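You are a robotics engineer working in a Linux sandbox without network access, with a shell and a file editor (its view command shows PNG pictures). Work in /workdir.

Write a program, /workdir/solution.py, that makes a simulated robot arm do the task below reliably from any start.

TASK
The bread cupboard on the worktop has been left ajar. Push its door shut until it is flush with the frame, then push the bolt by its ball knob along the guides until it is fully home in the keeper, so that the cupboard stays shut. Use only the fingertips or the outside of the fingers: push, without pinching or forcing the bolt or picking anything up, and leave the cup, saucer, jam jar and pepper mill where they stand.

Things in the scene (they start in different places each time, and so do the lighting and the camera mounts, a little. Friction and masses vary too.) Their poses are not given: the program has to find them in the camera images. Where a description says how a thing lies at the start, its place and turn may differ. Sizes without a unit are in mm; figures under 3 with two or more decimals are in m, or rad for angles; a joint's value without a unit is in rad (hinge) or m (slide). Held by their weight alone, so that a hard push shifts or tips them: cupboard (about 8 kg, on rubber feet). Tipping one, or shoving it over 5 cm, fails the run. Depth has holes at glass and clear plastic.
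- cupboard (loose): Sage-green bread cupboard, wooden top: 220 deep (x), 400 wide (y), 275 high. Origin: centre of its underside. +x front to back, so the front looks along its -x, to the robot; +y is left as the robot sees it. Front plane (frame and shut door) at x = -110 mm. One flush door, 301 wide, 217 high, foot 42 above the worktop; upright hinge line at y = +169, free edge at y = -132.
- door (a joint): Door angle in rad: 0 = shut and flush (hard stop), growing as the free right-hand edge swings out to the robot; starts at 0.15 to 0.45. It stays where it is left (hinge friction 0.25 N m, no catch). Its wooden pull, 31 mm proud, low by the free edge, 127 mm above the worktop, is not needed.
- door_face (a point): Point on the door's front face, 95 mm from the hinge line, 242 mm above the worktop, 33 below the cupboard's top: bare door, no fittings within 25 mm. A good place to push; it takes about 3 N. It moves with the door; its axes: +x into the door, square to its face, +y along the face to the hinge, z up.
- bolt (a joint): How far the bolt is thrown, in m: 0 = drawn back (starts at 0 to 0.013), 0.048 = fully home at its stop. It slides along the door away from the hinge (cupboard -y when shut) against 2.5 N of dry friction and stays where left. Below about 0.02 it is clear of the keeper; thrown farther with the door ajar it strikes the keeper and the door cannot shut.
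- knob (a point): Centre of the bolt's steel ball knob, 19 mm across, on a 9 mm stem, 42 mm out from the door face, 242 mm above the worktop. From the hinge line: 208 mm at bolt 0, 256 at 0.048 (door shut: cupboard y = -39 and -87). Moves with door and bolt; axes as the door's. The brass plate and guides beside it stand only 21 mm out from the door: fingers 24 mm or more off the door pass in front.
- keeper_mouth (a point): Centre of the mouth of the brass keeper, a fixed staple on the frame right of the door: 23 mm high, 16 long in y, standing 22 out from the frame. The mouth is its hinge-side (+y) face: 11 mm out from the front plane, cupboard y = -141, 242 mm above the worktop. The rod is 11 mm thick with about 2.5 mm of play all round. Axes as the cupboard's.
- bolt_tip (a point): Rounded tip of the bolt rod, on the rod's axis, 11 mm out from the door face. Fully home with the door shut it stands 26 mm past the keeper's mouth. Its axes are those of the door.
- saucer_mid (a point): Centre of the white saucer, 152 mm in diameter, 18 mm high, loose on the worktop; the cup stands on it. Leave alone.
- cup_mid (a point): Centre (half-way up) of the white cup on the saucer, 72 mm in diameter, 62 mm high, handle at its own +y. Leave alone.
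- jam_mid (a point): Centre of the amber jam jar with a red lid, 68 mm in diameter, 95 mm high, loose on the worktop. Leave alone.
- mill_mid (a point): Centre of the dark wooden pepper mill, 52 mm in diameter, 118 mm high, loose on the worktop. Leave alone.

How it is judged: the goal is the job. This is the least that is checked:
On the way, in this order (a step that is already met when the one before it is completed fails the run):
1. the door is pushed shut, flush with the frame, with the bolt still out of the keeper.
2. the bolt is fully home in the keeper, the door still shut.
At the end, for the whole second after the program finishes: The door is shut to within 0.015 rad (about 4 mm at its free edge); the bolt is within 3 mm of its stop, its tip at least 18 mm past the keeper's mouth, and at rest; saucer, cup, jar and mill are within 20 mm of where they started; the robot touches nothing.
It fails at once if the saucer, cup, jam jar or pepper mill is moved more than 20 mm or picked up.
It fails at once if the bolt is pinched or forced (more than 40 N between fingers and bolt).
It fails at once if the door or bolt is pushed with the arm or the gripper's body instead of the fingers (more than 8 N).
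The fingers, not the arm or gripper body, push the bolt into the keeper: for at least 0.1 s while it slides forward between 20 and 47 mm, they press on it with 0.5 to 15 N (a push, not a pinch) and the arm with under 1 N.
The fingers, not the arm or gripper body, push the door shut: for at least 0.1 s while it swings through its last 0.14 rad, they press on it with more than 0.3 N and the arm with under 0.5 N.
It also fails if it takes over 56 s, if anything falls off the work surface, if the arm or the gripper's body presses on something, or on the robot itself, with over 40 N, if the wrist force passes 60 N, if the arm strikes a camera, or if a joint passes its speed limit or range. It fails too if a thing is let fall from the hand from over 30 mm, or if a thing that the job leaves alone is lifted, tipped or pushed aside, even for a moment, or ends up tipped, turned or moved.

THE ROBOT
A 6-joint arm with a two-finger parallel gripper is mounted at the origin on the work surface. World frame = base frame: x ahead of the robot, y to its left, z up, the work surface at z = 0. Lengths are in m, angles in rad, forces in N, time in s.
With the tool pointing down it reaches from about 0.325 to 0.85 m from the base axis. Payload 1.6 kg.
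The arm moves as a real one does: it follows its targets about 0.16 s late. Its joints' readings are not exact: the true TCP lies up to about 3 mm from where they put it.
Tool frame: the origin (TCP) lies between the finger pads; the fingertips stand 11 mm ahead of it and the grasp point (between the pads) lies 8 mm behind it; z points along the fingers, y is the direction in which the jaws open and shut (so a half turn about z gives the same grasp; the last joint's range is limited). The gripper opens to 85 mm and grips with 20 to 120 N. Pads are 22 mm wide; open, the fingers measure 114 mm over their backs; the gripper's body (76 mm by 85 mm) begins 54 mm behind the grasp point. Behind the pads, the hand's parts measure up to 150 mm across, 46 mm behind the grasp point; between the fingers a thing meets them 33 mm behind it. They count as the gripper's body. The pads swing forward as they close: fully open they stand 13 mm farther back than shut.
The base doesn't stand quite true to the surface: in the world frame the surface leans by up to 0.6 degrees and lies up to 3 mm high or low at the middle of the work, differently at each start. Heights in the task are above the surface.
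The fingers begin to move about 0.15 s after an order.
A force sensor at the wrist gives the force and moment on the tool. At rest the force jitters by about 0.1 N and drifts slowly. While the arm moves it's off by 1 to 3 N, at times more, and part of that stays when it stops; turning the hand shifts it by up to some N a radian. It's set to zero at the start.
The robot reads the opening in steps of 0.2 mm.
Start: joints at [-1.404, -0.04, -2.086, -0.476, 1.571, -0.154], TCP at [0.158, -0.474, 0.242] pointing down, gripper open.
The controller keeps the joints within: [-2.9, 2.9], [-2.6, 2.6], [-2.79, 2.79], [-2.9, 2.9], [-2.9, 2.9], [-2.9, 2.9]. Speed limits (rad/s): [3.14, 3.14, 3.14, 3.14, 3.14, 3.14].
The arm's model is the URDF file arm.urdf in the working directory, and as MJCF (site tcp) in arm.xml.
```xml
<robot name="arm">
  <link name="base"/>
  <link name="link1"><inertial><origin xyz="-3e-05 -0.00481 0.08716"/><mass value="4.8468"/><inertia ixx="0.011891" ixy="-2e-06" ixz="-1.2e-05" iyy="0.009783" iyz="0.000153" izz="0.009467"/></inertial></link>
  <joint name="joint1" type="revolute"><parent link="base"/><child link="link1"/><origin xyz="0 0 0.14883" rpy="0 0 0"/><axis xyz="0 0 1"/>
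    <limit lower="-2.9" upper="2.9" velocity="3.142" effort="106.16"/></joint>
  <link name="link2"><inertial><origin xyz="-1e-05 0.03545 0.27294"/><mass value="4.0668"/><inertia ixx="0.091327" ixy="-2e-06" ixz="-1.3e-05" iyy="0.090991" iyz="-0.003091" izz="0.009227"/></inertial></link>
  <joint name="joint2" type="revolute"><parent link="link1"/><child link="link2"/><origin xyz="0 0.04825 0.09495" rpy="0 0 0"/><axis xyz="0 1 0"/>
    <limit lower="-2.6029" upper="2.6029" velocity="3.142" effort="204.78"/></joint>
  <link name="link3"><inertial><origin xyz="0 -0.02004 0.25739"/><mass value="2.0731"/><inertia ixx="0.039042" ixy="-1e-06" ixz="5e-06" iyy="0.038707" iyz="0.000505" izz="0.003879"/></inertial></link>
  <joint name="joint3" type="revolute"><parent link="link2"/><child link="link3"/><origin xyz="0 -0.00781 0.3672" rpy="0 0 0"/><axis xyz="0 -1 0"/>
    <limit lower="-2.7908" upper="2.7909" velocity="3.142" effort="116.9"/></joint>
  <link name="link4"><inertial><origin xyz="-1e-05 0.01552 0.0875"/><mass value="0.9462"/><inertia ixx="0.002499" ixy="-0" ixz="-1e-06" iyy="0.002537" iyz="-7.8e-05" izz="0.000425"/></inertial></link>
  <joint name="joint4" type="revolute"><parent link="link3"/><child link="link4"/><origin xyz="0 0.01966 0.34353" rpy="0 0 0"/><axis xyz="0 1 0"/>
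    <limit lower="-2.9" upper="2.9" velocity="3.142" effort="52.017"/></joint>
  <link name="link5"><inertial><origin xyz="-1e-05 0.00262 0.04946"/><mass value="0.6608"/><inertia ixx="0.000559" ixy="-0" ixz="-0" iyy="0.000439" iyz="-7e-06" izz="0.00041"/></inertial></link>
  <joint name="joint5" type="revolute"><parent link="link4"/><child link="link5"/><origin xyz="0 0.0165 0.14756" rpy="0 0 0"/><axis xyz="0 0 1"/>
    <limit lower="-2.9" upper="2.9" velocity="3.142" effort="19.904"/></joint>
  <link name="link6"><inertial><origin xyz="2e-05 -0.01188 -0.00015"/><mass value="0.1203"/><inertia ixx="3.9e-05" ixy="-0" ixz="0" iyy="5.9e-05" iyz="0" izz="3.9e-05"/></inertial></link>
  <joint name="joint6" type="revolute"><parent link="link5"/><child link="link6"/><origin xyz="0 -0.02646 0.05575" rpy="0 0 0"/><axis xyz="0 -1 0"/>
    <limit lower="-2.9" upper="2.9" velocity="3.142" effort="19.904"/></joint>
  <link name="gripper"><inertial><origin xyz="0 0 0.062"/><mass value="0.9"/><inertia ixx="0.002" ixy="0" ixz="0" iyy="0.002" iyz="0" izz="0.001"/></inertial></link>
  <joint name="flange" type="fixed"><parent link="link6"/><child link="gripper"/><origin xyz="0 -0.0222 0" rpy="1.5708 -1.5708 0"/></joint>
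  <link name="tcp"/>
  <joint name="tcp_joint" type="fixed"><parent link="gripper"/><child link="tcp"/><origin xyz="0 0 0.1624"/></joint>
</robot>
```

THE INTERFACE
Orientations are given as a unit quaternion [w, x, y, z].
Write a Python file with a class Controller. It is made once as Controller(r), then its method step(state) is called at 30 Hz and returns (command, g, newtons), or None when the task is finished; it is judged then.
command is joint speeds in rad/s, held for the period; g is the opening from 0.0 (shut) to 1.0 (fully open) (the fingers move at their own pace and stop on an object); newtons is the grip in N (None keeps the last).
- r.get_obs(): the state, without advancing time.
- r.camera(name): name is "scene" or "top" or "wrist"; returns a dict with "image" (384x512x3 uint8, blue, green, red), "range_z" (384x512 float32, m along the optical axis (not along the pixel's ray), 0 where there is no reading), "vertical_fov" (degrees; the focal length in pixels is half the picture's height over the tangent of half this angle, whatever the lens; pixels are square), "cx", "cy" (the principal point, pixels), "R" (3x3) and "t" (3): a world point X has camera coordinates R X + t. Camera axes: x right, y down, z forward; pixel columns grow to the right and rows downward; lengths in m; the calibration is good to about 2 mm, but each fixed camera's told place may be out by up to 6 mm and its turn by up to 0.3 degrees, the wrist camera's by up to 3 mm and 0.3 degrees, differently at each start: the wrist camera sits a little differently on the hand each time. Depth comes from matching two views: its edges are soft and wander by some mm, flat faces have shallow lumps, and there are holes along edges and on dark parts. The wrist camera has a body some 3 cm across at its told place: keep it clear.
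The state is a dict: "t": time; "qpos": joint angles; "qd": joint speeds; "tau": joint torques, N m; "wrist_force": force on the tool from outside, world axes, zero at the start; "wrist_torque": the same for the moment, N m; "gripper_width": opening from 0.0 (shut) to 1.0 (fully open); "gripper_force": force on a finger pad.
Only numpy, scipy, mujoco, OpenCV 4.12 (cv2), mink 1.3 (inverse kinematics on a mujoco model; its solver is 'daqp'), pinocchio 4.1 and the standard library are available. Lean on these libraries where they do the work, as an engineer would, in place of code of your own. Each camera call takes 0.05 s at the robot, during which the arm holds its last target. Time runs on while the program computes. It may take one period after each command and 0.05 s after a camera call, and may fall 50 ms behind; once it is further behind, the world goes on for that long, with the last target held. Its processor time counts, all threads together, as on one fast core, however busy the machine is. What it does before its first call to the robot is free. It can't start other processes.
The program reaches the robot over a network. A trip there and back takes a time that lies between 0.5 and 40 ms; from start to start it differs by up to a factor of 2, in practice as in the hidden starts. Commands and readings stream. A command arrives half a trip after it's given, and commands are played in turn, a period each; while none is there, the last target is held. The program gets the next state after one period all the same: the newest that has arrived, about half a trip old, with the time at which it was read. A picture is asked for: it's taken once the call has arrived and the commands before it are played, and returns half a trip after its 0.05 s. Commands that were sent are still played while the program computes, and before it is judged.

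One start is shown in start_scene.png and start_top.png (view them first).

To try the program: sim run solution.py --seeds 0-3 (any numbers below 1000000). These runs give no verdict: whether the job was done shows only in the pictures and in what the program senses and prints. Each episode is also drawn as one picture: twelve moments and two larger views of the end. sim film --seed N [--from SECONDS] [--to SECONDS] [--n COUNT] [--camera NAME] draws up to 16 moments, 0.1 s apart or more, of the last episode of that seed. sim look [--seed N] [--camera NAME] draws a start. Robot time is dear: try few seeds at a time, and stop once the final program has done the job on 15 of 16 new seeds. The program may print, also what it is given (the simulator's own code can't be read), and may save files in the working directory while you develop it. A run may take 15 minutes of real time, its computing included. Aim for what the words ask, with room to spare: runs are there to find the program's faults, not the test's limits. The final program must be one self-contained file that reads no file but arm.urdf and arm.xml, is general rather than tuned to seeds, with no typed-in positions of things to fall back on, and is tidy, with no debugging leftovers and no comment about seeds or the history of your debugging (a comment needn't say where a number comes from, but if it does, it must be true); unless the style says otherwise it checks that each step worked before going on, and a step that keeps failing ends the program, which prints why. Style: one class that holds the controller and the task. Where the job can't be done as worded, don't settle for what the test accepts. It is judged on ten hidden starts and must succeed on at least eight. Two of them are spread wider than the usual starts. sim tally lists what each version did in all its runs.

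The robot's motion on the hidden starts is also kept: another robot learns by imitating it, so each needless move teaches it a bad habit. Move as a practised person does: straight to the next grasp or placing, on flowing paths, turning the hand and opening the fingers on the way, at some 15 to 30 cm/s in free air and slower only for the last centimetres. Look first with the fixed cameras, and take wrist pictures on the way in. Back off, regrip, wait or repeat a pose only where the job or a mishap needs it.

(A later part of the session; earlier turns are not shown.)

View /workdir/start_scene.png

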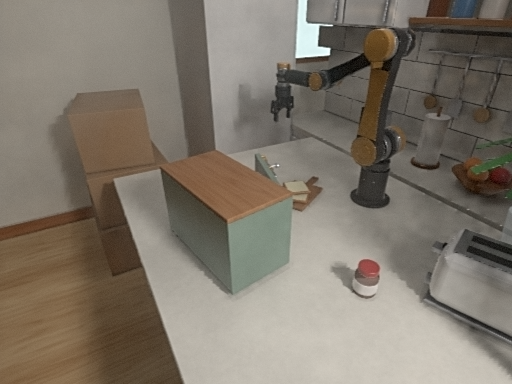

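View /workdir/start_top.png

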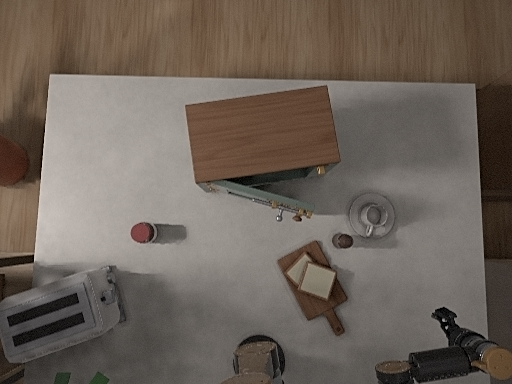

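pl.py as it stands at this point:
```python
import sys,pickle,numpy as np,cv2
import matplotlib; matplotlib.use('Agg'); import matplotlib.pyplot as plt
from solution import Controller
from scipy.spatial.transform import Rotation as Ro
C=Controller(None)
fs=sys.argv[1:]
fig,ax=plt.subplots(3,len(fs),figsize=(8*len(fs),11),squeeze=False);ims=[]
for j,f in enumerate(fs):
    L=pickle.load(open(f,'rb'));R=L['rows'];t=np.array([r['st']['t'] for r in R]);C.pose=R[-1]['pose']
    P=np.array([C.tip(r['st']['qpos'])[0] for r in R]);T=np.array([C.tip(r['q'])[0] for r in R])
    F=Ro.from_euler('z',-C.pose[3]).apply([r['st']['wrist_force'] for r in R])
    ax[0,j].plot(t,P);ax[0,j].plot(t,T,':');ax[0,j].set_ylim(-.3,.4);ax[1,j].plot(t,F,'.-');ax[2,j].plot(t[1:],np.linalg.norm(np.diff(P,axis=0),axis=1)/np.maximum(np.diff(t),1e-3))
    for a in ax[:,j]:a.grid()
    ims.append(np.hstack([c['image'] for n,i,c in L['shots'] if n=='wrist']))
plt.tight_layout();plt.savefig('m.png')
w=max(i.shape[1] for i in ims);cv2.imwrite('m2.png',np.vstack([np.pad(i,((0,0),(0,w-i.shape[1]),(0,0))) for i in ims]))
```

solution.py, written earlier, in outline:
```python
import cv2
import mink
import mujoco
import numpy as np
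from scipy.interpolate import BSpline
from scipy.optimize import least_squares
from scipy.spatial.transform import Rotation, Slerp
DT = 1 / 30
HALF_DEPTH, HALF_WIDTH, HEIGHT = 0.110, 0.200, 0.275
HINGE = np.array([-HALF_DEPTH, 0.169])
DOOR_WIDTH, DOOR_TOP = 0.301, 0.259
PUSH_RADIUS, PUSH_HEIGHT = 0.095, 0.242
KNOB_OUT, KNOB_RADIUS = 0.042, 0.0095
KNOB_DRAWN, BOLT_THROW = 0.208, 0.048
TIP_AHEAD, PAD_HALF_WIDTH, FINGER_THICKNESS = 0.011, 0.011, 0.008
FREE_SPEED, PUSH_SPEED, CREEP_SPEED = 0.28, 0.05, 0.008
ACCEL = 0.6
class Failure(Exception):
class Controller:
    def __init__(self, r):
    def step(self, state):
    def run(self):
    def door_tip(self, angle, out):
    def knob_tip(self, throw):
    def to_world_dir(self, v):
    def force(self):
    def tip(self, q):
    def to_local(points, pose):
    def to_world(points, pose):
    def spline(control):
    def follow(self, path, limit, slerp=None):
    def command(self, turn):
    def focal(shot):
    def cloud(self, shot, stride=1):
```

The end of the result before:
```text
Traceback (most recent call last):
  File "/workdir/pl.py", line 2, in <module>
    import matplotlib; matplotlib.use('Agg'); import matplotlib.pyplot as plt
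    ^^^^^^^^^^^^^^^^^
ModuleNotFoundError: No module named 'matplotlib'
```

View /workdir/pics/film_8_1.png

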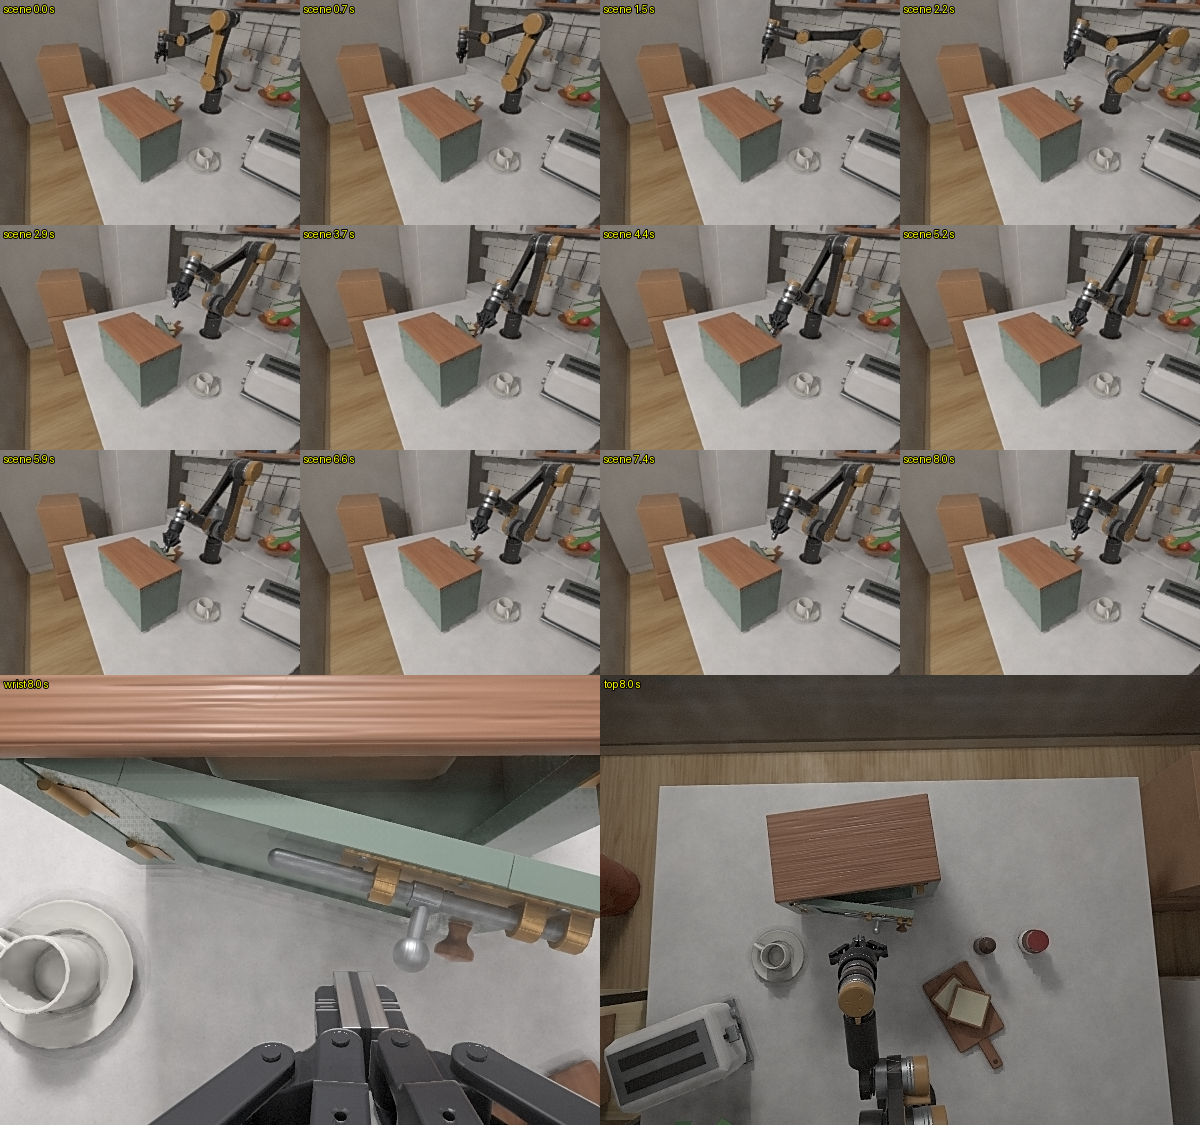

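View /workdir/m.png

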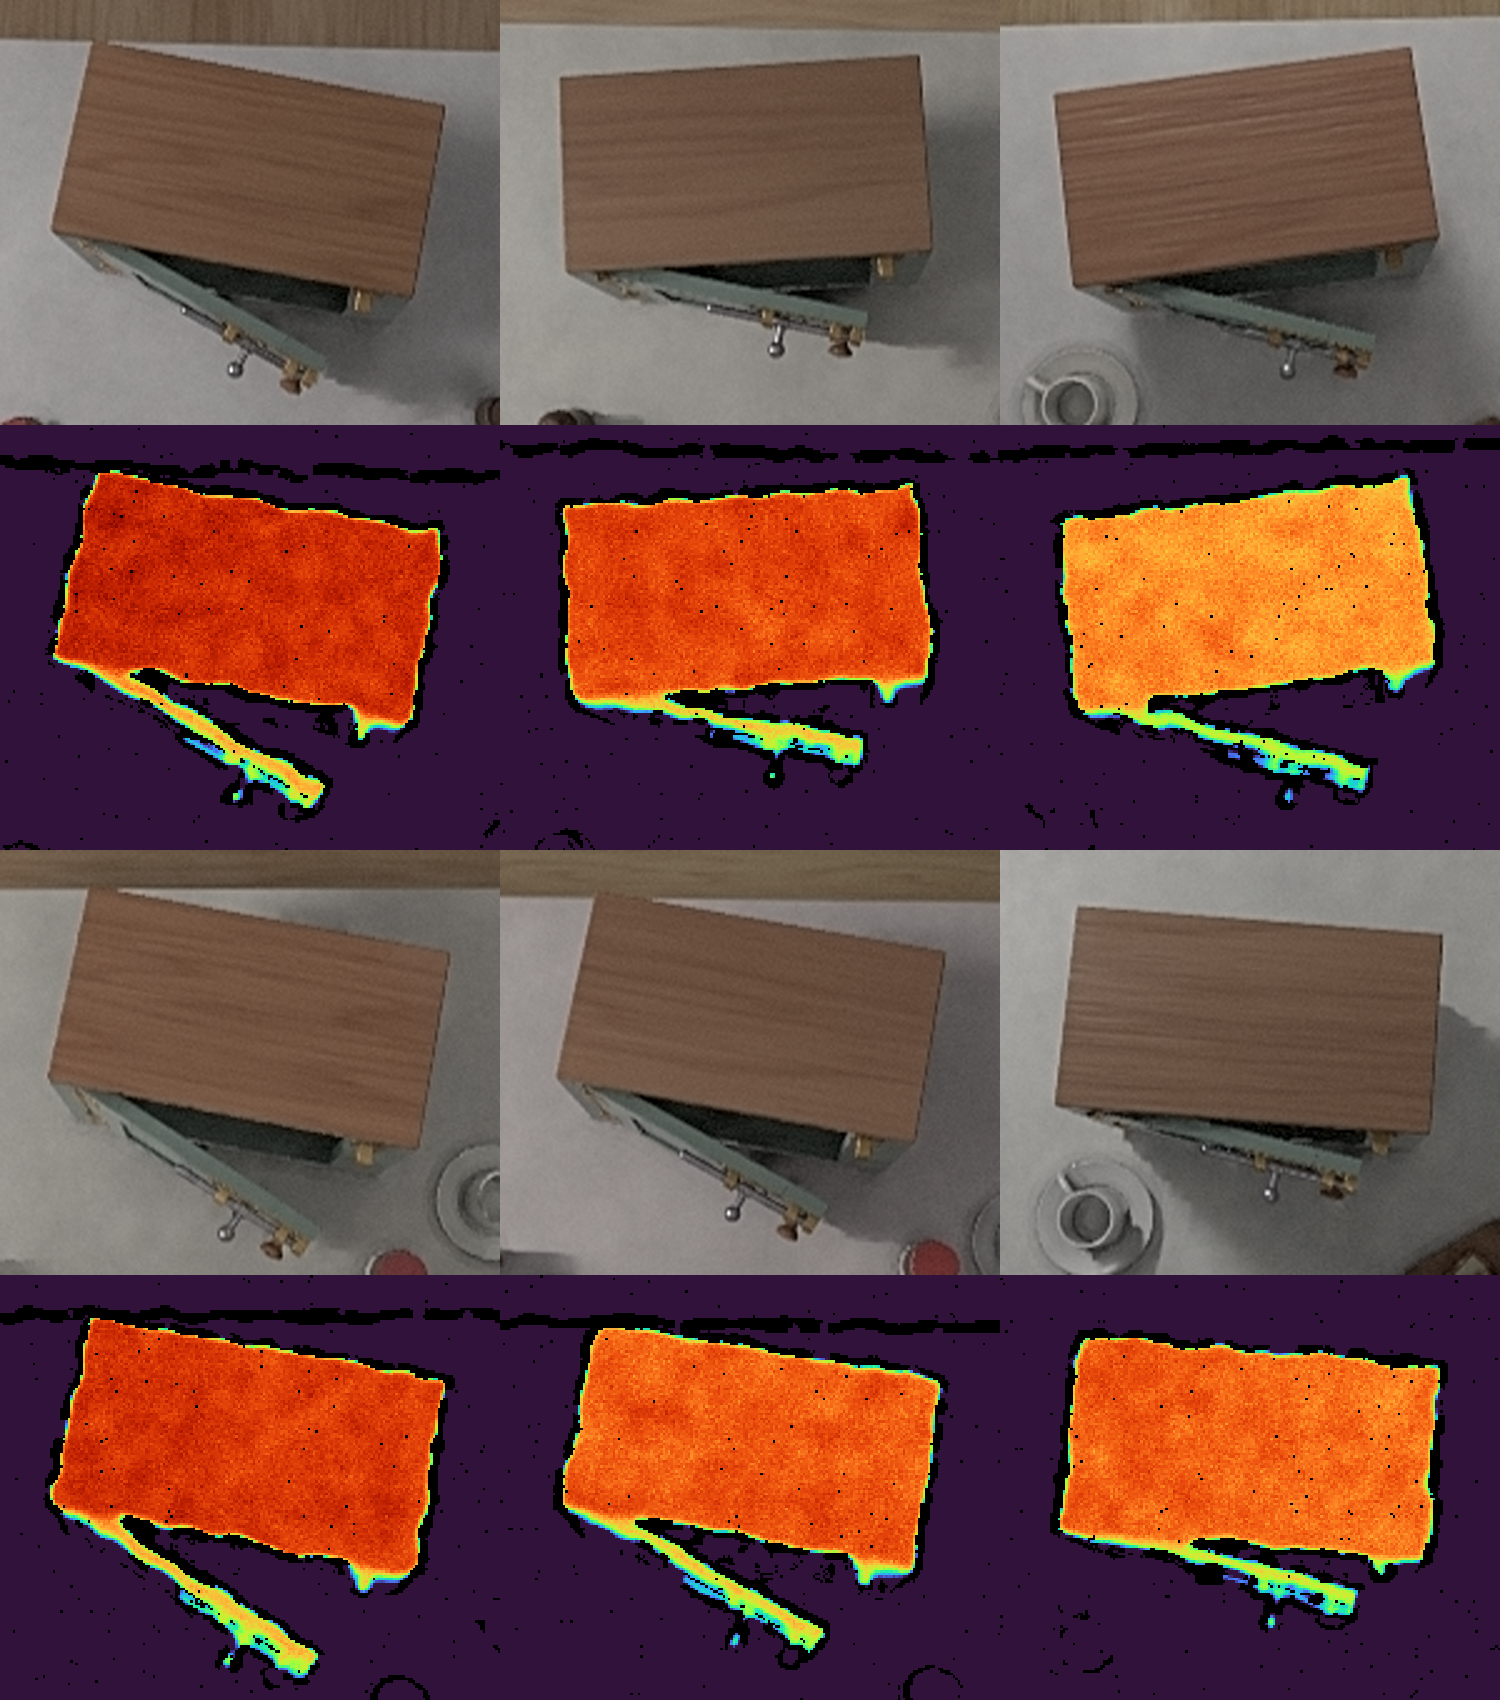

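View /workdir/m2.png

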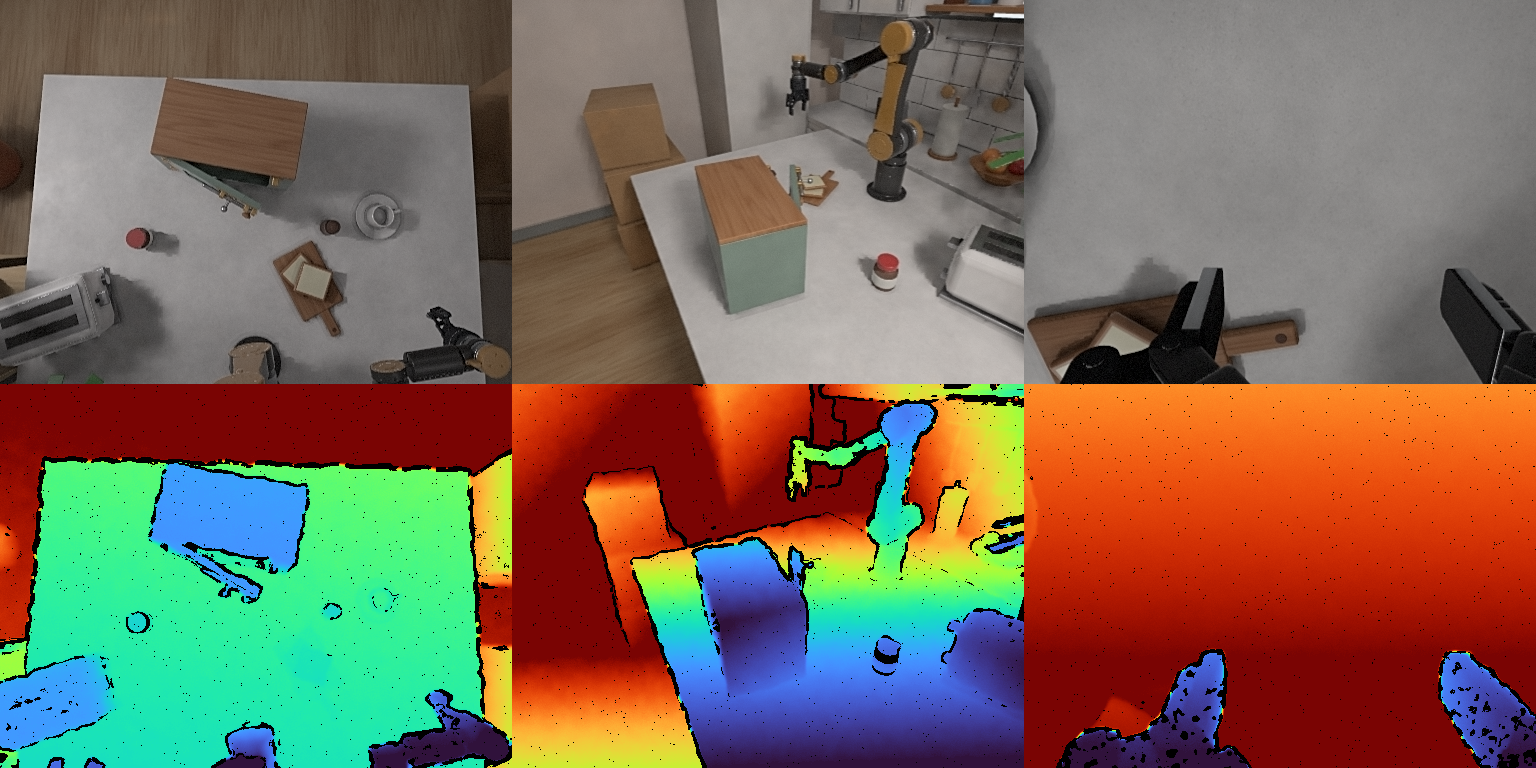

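```bash
cd /workdir; cat > pl.py <<'E'
import sys,pickle,numpy as np,cv2
from solution import Controller
from scipy.spatial.transform import Rotation as Ro
import mujoco
m=mujoco.MjModel.from_xml_path('arm.xml');d=mujoco.MjData(m)
def tip(q,pose):
    d.qpos[:]=q;mujoco.mj_kinematics(m,d)
    return Controller.to_local(d.site_xpos[0]+.011*d.site_xmat[0].reshape(3,3)[:,2],pose)
def plot(t,Ys,lo,hi,step,W=900,H=340):
    im=np.full((H,W,3),255,'uint8');X=lambda t:(40+np.asarray(t)/T*(W-40));Y=lambda y:H-(np.asarray(y)-lo)/(hi-lo)*H;T=t[-1]
    for y in np.arange(lo,hi,step):cv2.line(im,(0,int(Y(y))),(W,int(Y(y))),(220,)*3);cv2.putText(im,'%.3g'%round(y,5),(0,int(Y(y))),0,.35,0)
    for x in range(int(T)+1):cv2.line(im,(int(X(x)),0),(int(X(x)),H),(220,)*3);cv2.putText(im,str(x),(int(X(x)),10),0,.35,0)
    cs=[(0,0,255),(0,160,0),(255,0,0),(150,150,255),(130,220,130),(255,180,180)]
    for y,c in zip(Ys,cs):cv2.polylines(im,[np.c_[X(t),Y(y)].astype('int32')],False,c,1,16)
    return im
if __name__=='__main__':
  cols=[];ims=[]
  for j,f in enumerate(sys.argv[1:]):
    L=pickle.load(open(f,'rb'));R=L['rows'];t=np.array([r['st']['t'] for r in R]);pose=R[-1]['pose']
    P=np.array([tip(r['st']['qpos'],pose) for r in R]);T=np.array([tip(r['q'],pose) for r in R])
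    F=Ro.from_euler('z',-pose[3]).apply([r['st']['wrist_force'] for r in R])
    v=np.r_[0,np.linalg.norm(np.diff(P,axis=0),axis=1)/np.maximum(np.diff(t),1e-3)]
    cols.append(np.vstack([plot(t,list(P.T)+list(T.T),-.3,.4,.05),plot(t,F.T,-20,20,2),plot(t,[v],0,.35,.05,H=200)]))
    ims.append(np.hstack([c['image'] for n,i,c in L['shots'] if n=='wrist']))
  cv2.imwrite('m.png',np.hstack(cols))
  w=max(i.shape[1] for i in ims);cv2.imwrite('m2.png',np.vstack([np.pad(i,((0,0),(0,w-i.shape[1]),(0,0))) for i in ims]))
E
python3 pl.py logs/219518_2168.pkl logs/219515_2166.pkl
```

View /workdir/m.png

View /workdir/m2.png

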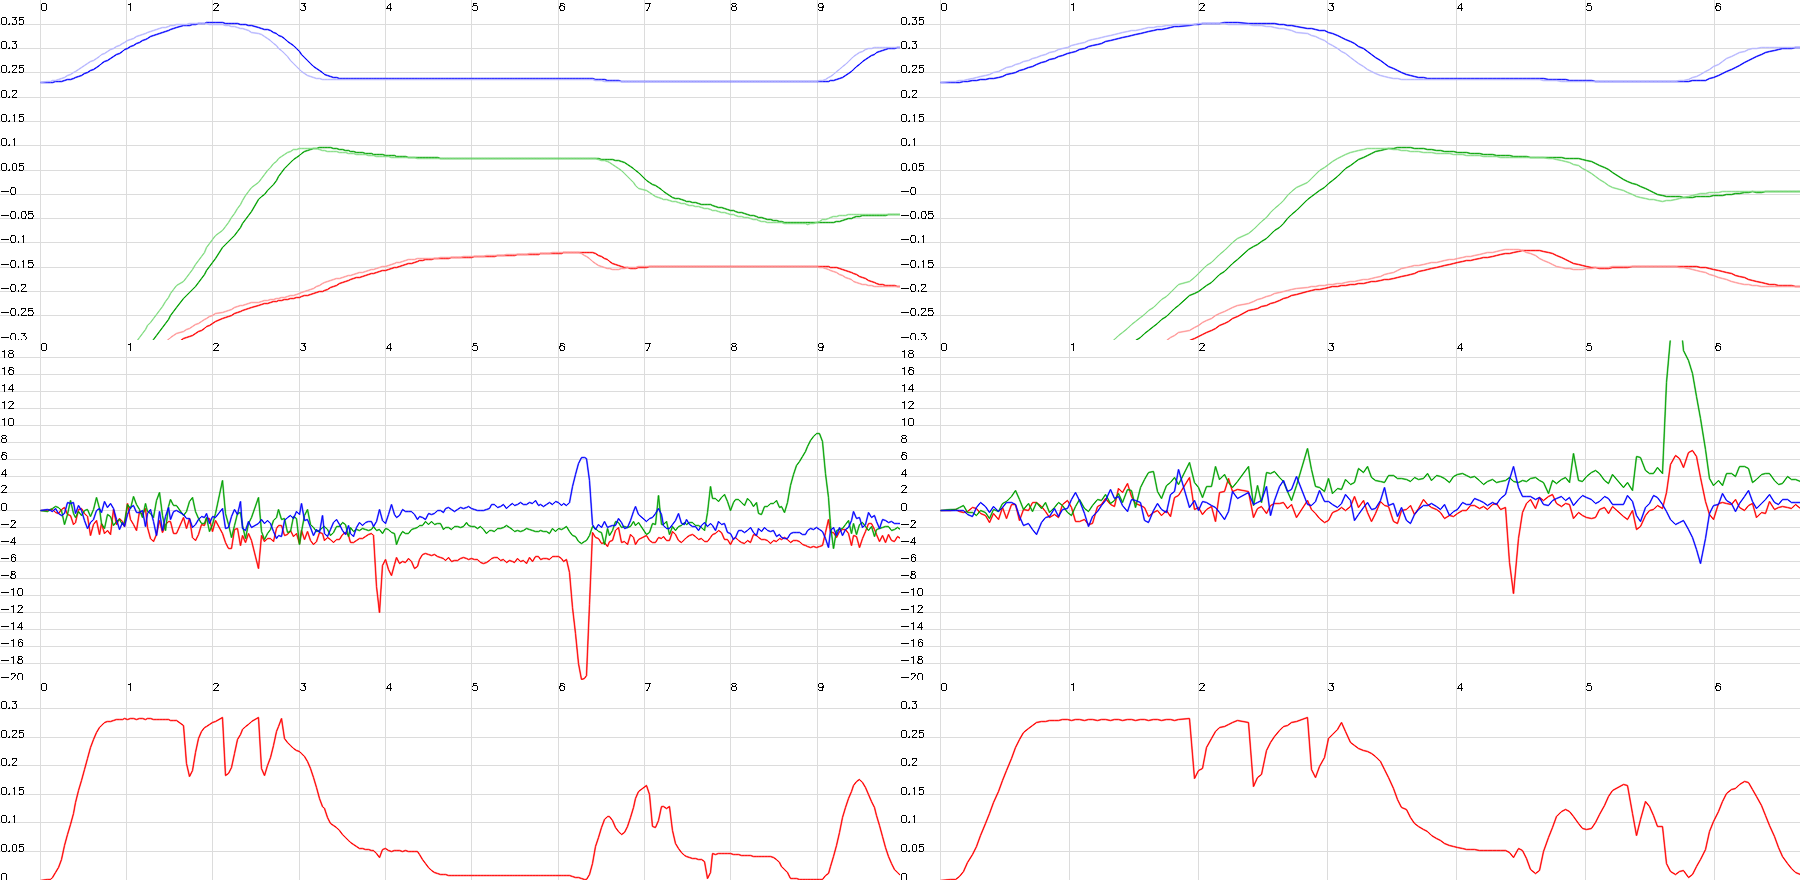

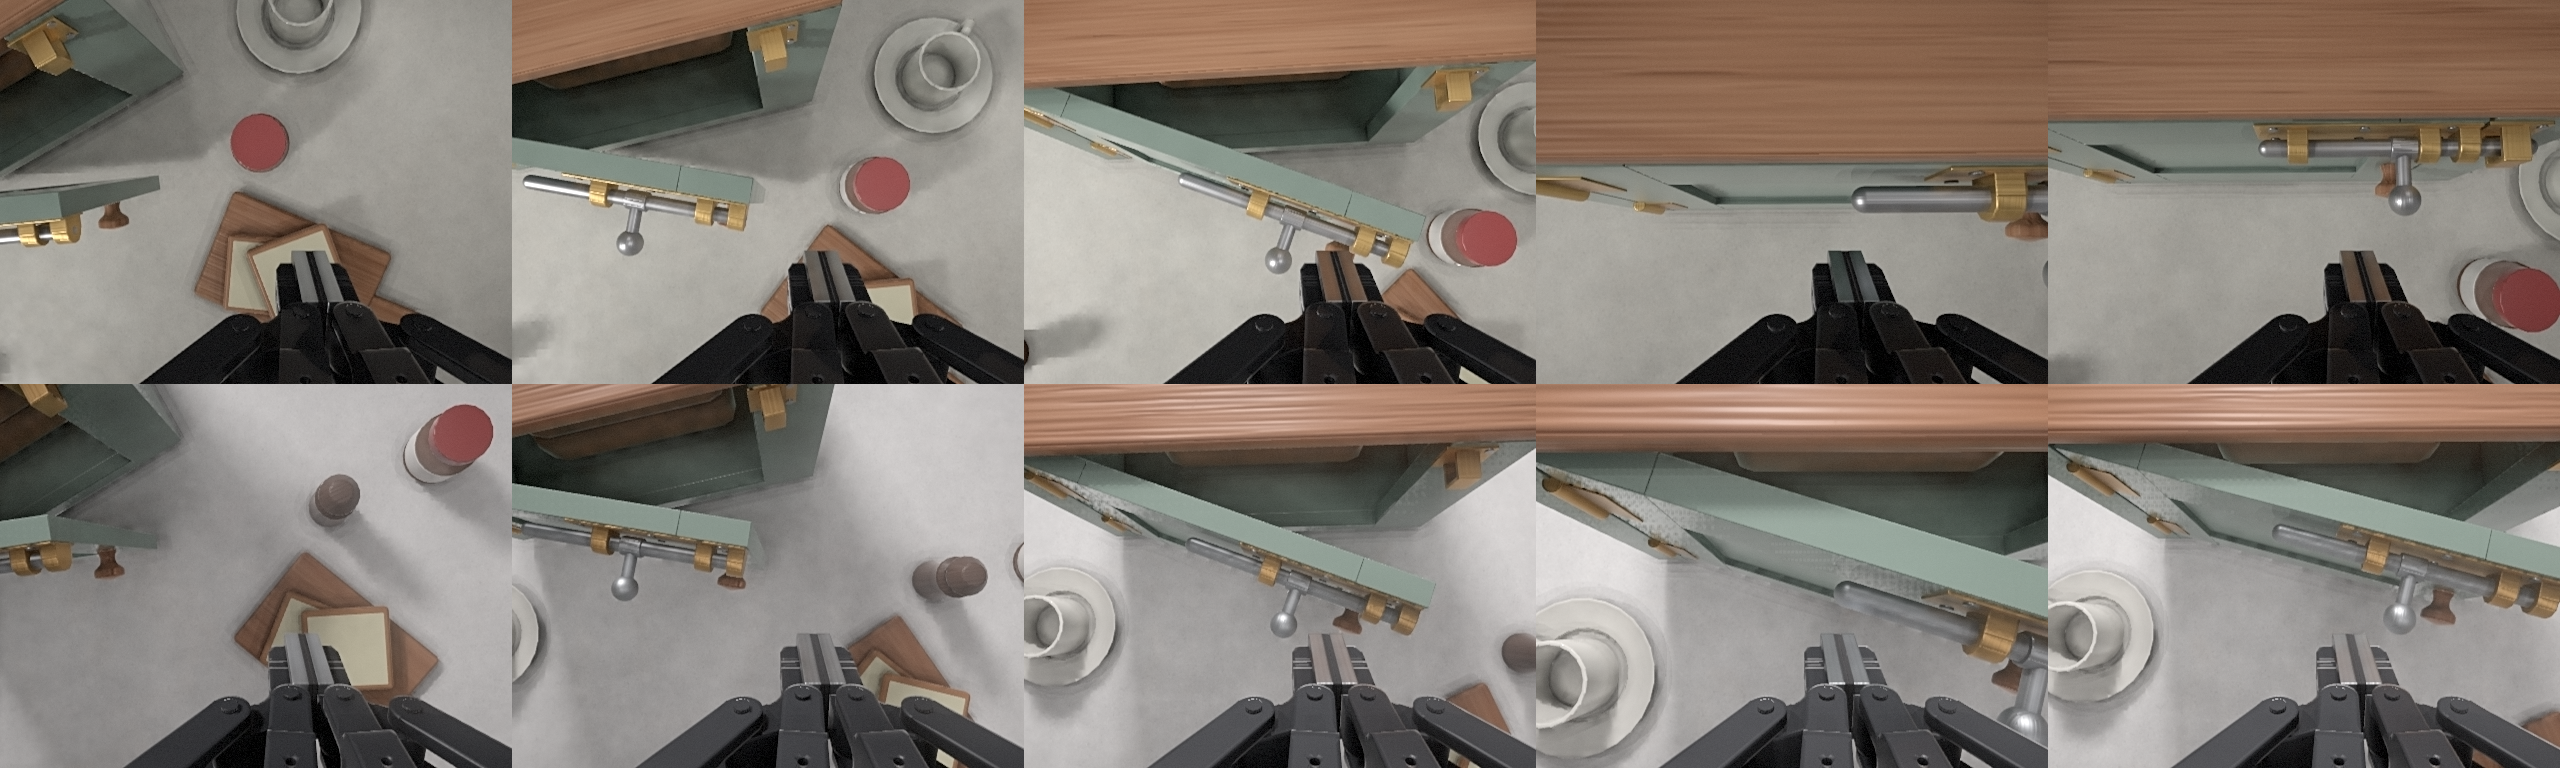

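```bash
cd /workdir; cat > e.py <<'E'
import pickle,numpy as np,cv2,time,glob
from solution import *
from scipy.ndimage import gaussian_filter1d
np.set_printoptions(precision=4,suppress=True,linewidth=150)
C=Controller(None)
def fit(shot,pose,TH,reach=0.018):
    pose=pose.copy()
    eye=C.to_local(-shot['R'].T@shot['t'],pose)
    img=shot['image'].astype('float32');red=(img[...,2]-img[...,1])/(img.sum(2)+30)
    offs=np.arange(-reach,reach,.0005);E=[];N=[];D=[]
    for n,dist,half in (((-1,0),.11,.2),((0,-1),.2,.11),((0,1),.2,.11)):
        n=np.array([*n,0.]);al=np.cross([0,0,1],n)
        z=HEIGHT-(TH if eye@n>dist else 0)
        base=n*dist+np.arange(-half+.015,half-.015,.004)[:,None]*al+[0,0,z]
        P=C.to_world(base[:,None]+offs[:,None]*n,pose)@shot['R'].T+shot['t']
        uv=(P[...,:2]/P[...,2:]*C.focal(shot)+[shot['cx'],shot['cy']]).astype('float32')
        pr=cv2.remap(red,uv,None,cv2.INTER_LINEAR,borderValue=np.nan)
        g=-gaussian_filter1d(pr,2,axis=1,order=1);g=np.nan_to_num(g);k=g.argmax(1);ok=(g.max(1)>.004)
        E.append((base+offs[k][:,None]*n)[ok]);N+= [n]*ok.sum();D+=[dist]*ok.sum();print('   n',ok.sum(),np.median(offs[k][ok]).round(4) if ok.any() else '',end='')
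    E=C.to_world(np.vstack(E),pose);N=np.array(N);D=np.array(D)
    res=lambda p:(C.to_local(E,np.r_[p[:2],pose[2],p[2]])*N).sum(1)-D
    s=least_squares(res,pose[[0,1,3]],loss='soft_l1',f_scale=.0005);pose[[0,1,3]]=s.x
    return pose,np.median(abs(s.fun))
for f in sorted(glob.glob('logs/*')):
    L=pickle.load(open(f,'rb'));p0=L['rows'][2]['pose'];print(f,p0)
    for n,i,c in L['shots']:
        P,ok=C.cloud(c,3);l=C.to_local(P[ok],p0);m=(abs(l[:,0])<.1)&(abs(l[:,1])<.19)&(abs(l[:,2]-.275)<.02)
        if m.sum()<20: continue
        p=p0.copy();p[2]=np.median(l[m,2])-.275
        for TH in (0,.008,.016):
            t=time.time();q,r=fit(c,p,TH);print('|',n,TH,C.to_local(q[:3]+C.to_world(np.array([-.11,0,0]),np.r_[0,0,0,q[3]]),p0)-[-.11,0,0],round(q[3]-p0[3],4),r.round(4),round(time.time()-t,3))
L=pickle.load(open('logs/219518_2168.pkl','rb'));o=[]
for k in (2,3,5):
    c=L['shots'][k][2];P,ok=C.cloud(c);h=cv2.applyColorMap(np.clip((P[...,2]-.21)/.08*255,0,255).astype('uint8'),cv2.COLORMAP_TURBO);h[~ok]=0
    o.append(np.vstack([c['image'],h]))
cv2.imwrite('m.png',cv2.resize(np.hstack(o),None,fx=1.3,fy=1.3))
E
python3 e.py
```

View /workdir/m.png

```text
logs/219515_2166.pkl [0.6624 0.1247 0.     0.1271]
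   n 90 -0.0015   n 48 -0.004   n 48 0.0045| top 0 [ 0.0014  0.0048 -0.0094] -0.005 0.0008 0.014
   n 91 -0.003   n 48 -0.004   n 48 0.0045| top 0.008 [ 0.0028  0.0048 -0.0094] -0.0052 0.0009 0.008
   n 91 -0.004   n 48 -0.004   n 48 0.0045| top 0.016 [ 0.004   0.0047 -0.0094] -0.0042 0.0008 0.009
   n 33 0.0   n 0    n 0 | wrist 0 [ 0.0018  0.026  -0.0017] -0.0401 0.0014 0.008
   n 38 -0.0007   n 0    n 0 | wrist 0.008 [ 0.0036 -0.026  -0.0017] -0.068 0.0025 0.009
   n 47 0.016   n 0    n 0 | wrist 0.016 [-0.0113 -0.748  -0.0017] 0.0061 0.0008 0.01
   n 81 0.0   n 0    n 0 | wrist 0 [ 0.0001 -0.0002 -0.0018] 0.0018 0.0017 0.008
   n 83 -0.004   n 0    n 0 | wrist 0.008 [ 0.004  -0.0183 -0.0018] 0.0015 0.0016 0.009
   n 84 -0.007   n 0    n 0 | wrist 0.016 [ 0.007   0.0161 -0.0018] -0.0019 0.0023 0.009
   n 43 -0.002   n 0    n 0 | wrist 0 [ 0.0016  0.0042 -0.0017] -0.0029 0.0028 0.008
   n 46 -0.0055   n 0    n 0 | wrist 0.008 [ 0.0049  0.0141 -0.0017] -0.005 0.0037 0.009
   n 49 -0.009   n 0    n 0 | wrist 0.016 [ 0.0085  0.0792 -0.0017] -0.0117 0.0042 0.009
   n 67 -0.0005   n 0    n 0 | wrist 0 [ 0.0012 -0.0862 -0.0018] 0.0043 0.0015 0.009
   n 69 -0.004   n 0    n 0 | wrist 0.008 [ 0.0056 -0.0582 -0.0018] 0.0081 0.0017 0.01
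   n 71 -0.008   n 0    n 0 | wrist 0.016 [ 0.0094 -0.0653 -0.0018] 0.0083 0.0017 0.008
logs/219518_2168.pkl [ 0.689  -0.0595  0.     -0.1879]
   n 82 -0.0005   n 48 -0.006   n 48 0.004| top 0 [0.0003 0.0063 0.0031] -0.0103 0.0009 0.008
   n 83 -0.0015   n 48 -0.006   n 48 0.004| top 0.008 [0.0016 0.0062 0.0031] -0.0091 0.0008 0.008
   n 81 -0.003   n 48 -0.006   n 48 0.004| top 0.016 [0.003  0.0061 0.0031] -0.0088 0.0008 0.009
   n 53 0.009   n 0    n 0 | wrist 0 [-0.0137  0.1977  0.0011] 0.018 0.0012 0.01
   n 55 0.0055   n 0    n 0 | wrist 0.008 [-0.0069 -0.0712  0.0011] 0.0388 0.0042 0.012
   n 56 0.0025   n 0    n 0 | wrist 0.016 [-0.0098 -0.0068  0.0011] 0.063 0.0052 0.009
   n 81 0.007   n 0    n 0 | wrist 0 [-0.0075  0.073   0.001 ] 0.0118 0.0011 0.009
   n 83 0.0035   n 0    n 0 | wrist 0.008 [-0.0017 -0.1473  0.001 ] 0.0116 0.0012 0.009
   n 85 0.0005   n 0    n 0 | wrist 0.016 [ 0.0016 -0.158   0.001 ] 0.0112 0.0011 0.008
   n 40 0.001   n 0    n 0 | wrist 0 [ 0.0008 -0.1285  0.0014] 0.0097 0.0002 0.009
   n 44 -0.0005   n 0    n 0 | wrist 0.008 [0.0007 0.0323 0.0014] 0.0091 0.0002 0.008
   n 46 -0.002   n 0    n 0 | wrist 0.016 [0.0018 0.0829 0.0014] 0.0085 0.0002 0.009
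   n 65 0.003   n 0    n 0 | wrist 0 [-0.0035  0.0332  0.001 ] 0.0079 0.0001 0.008
   n 68 0.0005   n 0    n 0 | wrist 0.008 [-0.0005 -0.0407  0.001 ] 0.0075 0.0001 0.008
   n 71 -0.002   n 0    n 0 | wrist 0.016 [0.0014 0.0356 0.001 ] 0.0074 0.0001 0.008
```

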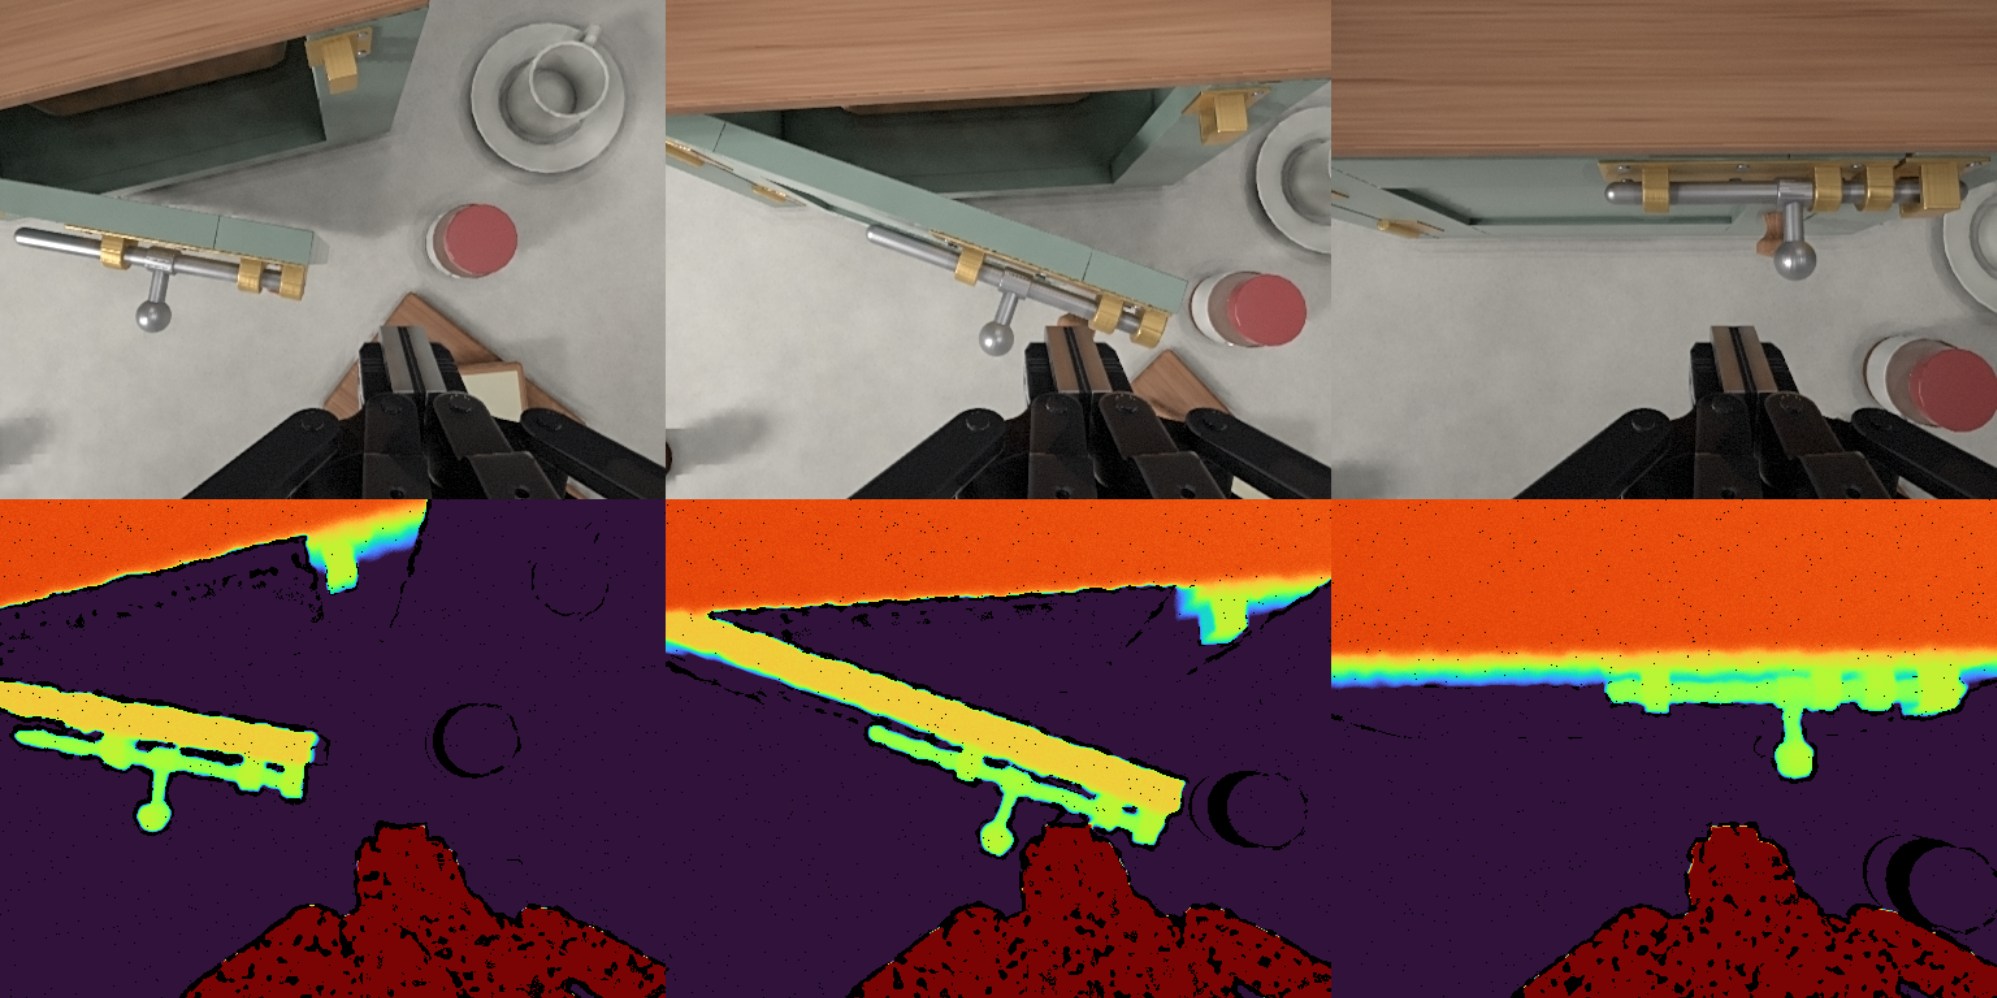

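```bash
cd /workdir; cat > e2.py <<'E'
import pickle,numpy as np,cv2,time,glob
from solution import *
from scipy.ndimage import gaussian_filter1d
np.set_printoptions(precision=4,suppress=True,linewidth=150)
C=Controller(None);V=[]
def fit(shot,pose,TH=.015,reach=0.018):
    eye=C.to_local(-shot['R'].T@shot['t'],pose)
    img=shot['image'].astype('float32');red=(img[...,2]-img[...,1])/(img.sum(2)+30)
    offs=np.arange(-reach,reach,.0005);strips=[]
    for n,dist,half in (((-1,0),.11,.2),((0,-1),.2,.11),((0,1),.2,.11)):
        n=np.array([*n,0.]);al=np.cross([0,0,1],n)
        z=HEIGHT-(TH if eye@n>dist else 0)
        a=np.arange(-half+.015,half-.015,.002)
        base=n*dist+a[:,None]*al+[0,0,z]
        P=C.to_world(base[:,None]+offs[:,None]*n,pose)@shot['R'].T+shot['t']
        uv=(P[...,:2]/P[...,2:]*C.focal(shot)+[shot['cx'],shot['cy']]).astype('float32')
        pr=cv2.remap(red,uv,None,cv2.INTER_LINEAR,borderValue=np.nan)
        strips.append(cv2.resize(cv2.remap(shot['image'],uv,None,cv2.INTER_LINEAR).transpose(1,0,2),None,fx=4,fy=1))
        if np.isnan(pr[:,:8]).all(): continue
        w=np.nanmedian(pr[:,:8])
        g=-gaussian_filter1d(np.minimum(pr,.6*w),2,axis=1,order=1);g=np.nan_to_num(g);k=g.argmax(1);ok=(g.max(1)>.002)
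        if ok.sum()>8:
            s=least_squares(lambda p:p[0]+p[1]*a[ok]-offs[k][ok],[0,0],loss='cauchy',f_scale=.001)
            print(' | %d w%.3f off %.1f yaw %.4f res %.1f'%(ok.sum(),w,s.x[0]*1e3,-s.x[1],np.median(abs(s.fun))*1e3),end='')
    print();V.append(np.hstack(strips))
for f in sorted(glob.glob('logs/*')):
    L=pickle.load(open(f,'rb'));p0=L['rows'][2]['pose'];print(f,p0)
    for n,i,c in L['shots']:
        P,ok=C.cloud(c,3);l=C.to_local(P[ok],p0);m=(abs(l[:,0])<.1)&(abs(l[:,1])<.19)&(abs(l[:,2]-.275)<.02)
        if m.sum()<20: continue
        p=p0.copy();p[2]=np.median(l[m,2])-.275
        print(n,np.linalg.lstsq(np.c_[l[m,:2],np.ones(m.sum())],l[m,2],rcond=None)[0],end='');fit(c,p)
for f in sorted(glob.glob('data/g*')):
    c=pickle.load(open(f,'rb'))['top'];C.find_cupboard(c);print(C.seen,end='');fit(c,C.seen)
cv2.imwrite('m.png',np.vstack(V))
E
python3 e2.py
```

View /workdir/m.png

```text
logs/219515_2166.pkl [0.6624 0.1247 0.     0.1271]
top [-0.0064  0.0059  0.2655] | 179 w0.089 off -2.8 yaw -0.0003 res 0.8 | 95 w0.100 off -3.4 yaw -0.0081 res 0.4 | 95 w0.098 off 5.1 yaw -0.0127 res 0.3
wrist [-0.0104 -0.0014  0.2724] | 96 w0.103 off 16.5 yaw 0.0038 res 0.4
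wrist [-0.0087 -0.0018  0.2725] | 168 w0.103 off 2.9 yaw -0.0145 res 7.7
wrist [ 0.0172 -0.0022  0.2749] | 97 w0.104 off 0.4 yaw -0.0651 res 1.5
wrist [-0.0132 -0.0026  0.2722] | 145 w0.102 off 1.4 yaw -0.0606 res 3.2
logs/219518_2168.pkl [ 0.689  -0.0595  0.     -0.1879]
top [-0.0008  0.0072  0.2779] | 177 w0.097 off -2.5 yaw -0.0172 res 0.7 | 95 w0.101 off -5.4 yaw -0.0071 res 0.3 | 95 w0.107 off 5.2 yaw -0.0094 res 0.2
wrist [-0.0097  0.0074  0.2755] | 111 w0.100 off 16.0 yaw 0.0941 res 2.9
wrist [-0.0069  0.0055  0.2755] | 168 w0.100 off 0.2 yaw 0.0084 res 0.7
wrist [-0.0059  0.0049  0.2757] | 91 w0.102 off -1.9 yaw 0.0079 res 0.1
wrist [-0.0054  0.0053  0.2757] | 140 w0.102 off -0.9 yaw 0.0068 res 0.1
[ 0.6917  0.0786  0.     -0.1594] | 174 w0.084 off -5.3 yaw -0.0188 res 0.8 | 95 w0.100 off -4.9 yaw -0.0041 res 0.2 | 95 w0.098 off 6.4 yaw -0.0018 res 0.2
[0.6764 0.1326 0.     0.1018] | 172 w0.075 off -3.8 yaw -0.0266 res 1.1 | 95 w0.084 off -2.9 yaw -0.0171 res 0.2 | 95 w0.082 off 3.0 yaw -0.0124 res 0.3
[0.6624 0.1247 0.     0.1271] | 176 w0.094 off -1.5 yaw -0.0006 res 1.0 | 95 w0.100 off -4.5 yaw -0.0079 res 0.4 | 95 w0.098 off 2.5 yaw -0.0129 res 0.4
[ 0.689  -0.0595  0.     -0.1879] | 177 w0.095 off -3.0 yaw -0.0165 res 0.7 | 95 w0.102 off -4.8 yaw -0.0071 res 0.3 | 95 w0.107 off 5.8 yaw -0.0102 res 0.2
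[ 0.6897  0.0007  0.     -0.1516] | 171 w0.078 off -4.1 yaw -0.0272 res 1.0 | 95 w0.090 off -5.0 yaw -0.0185 res 0.2 | 95 w0.097 off 4.4 yaw -0.0203 res 0.2
[ 0.6027  0.1151  0.     -0.0681] | 176 w0.081 off -0.9 yaw -0.0301 res 1.3 | 95 w0.086 off -3.1 yaw -0.0161 res 0.3 | 95 w0.073 off 2.0 yaw -0.0264 res 0.3
```

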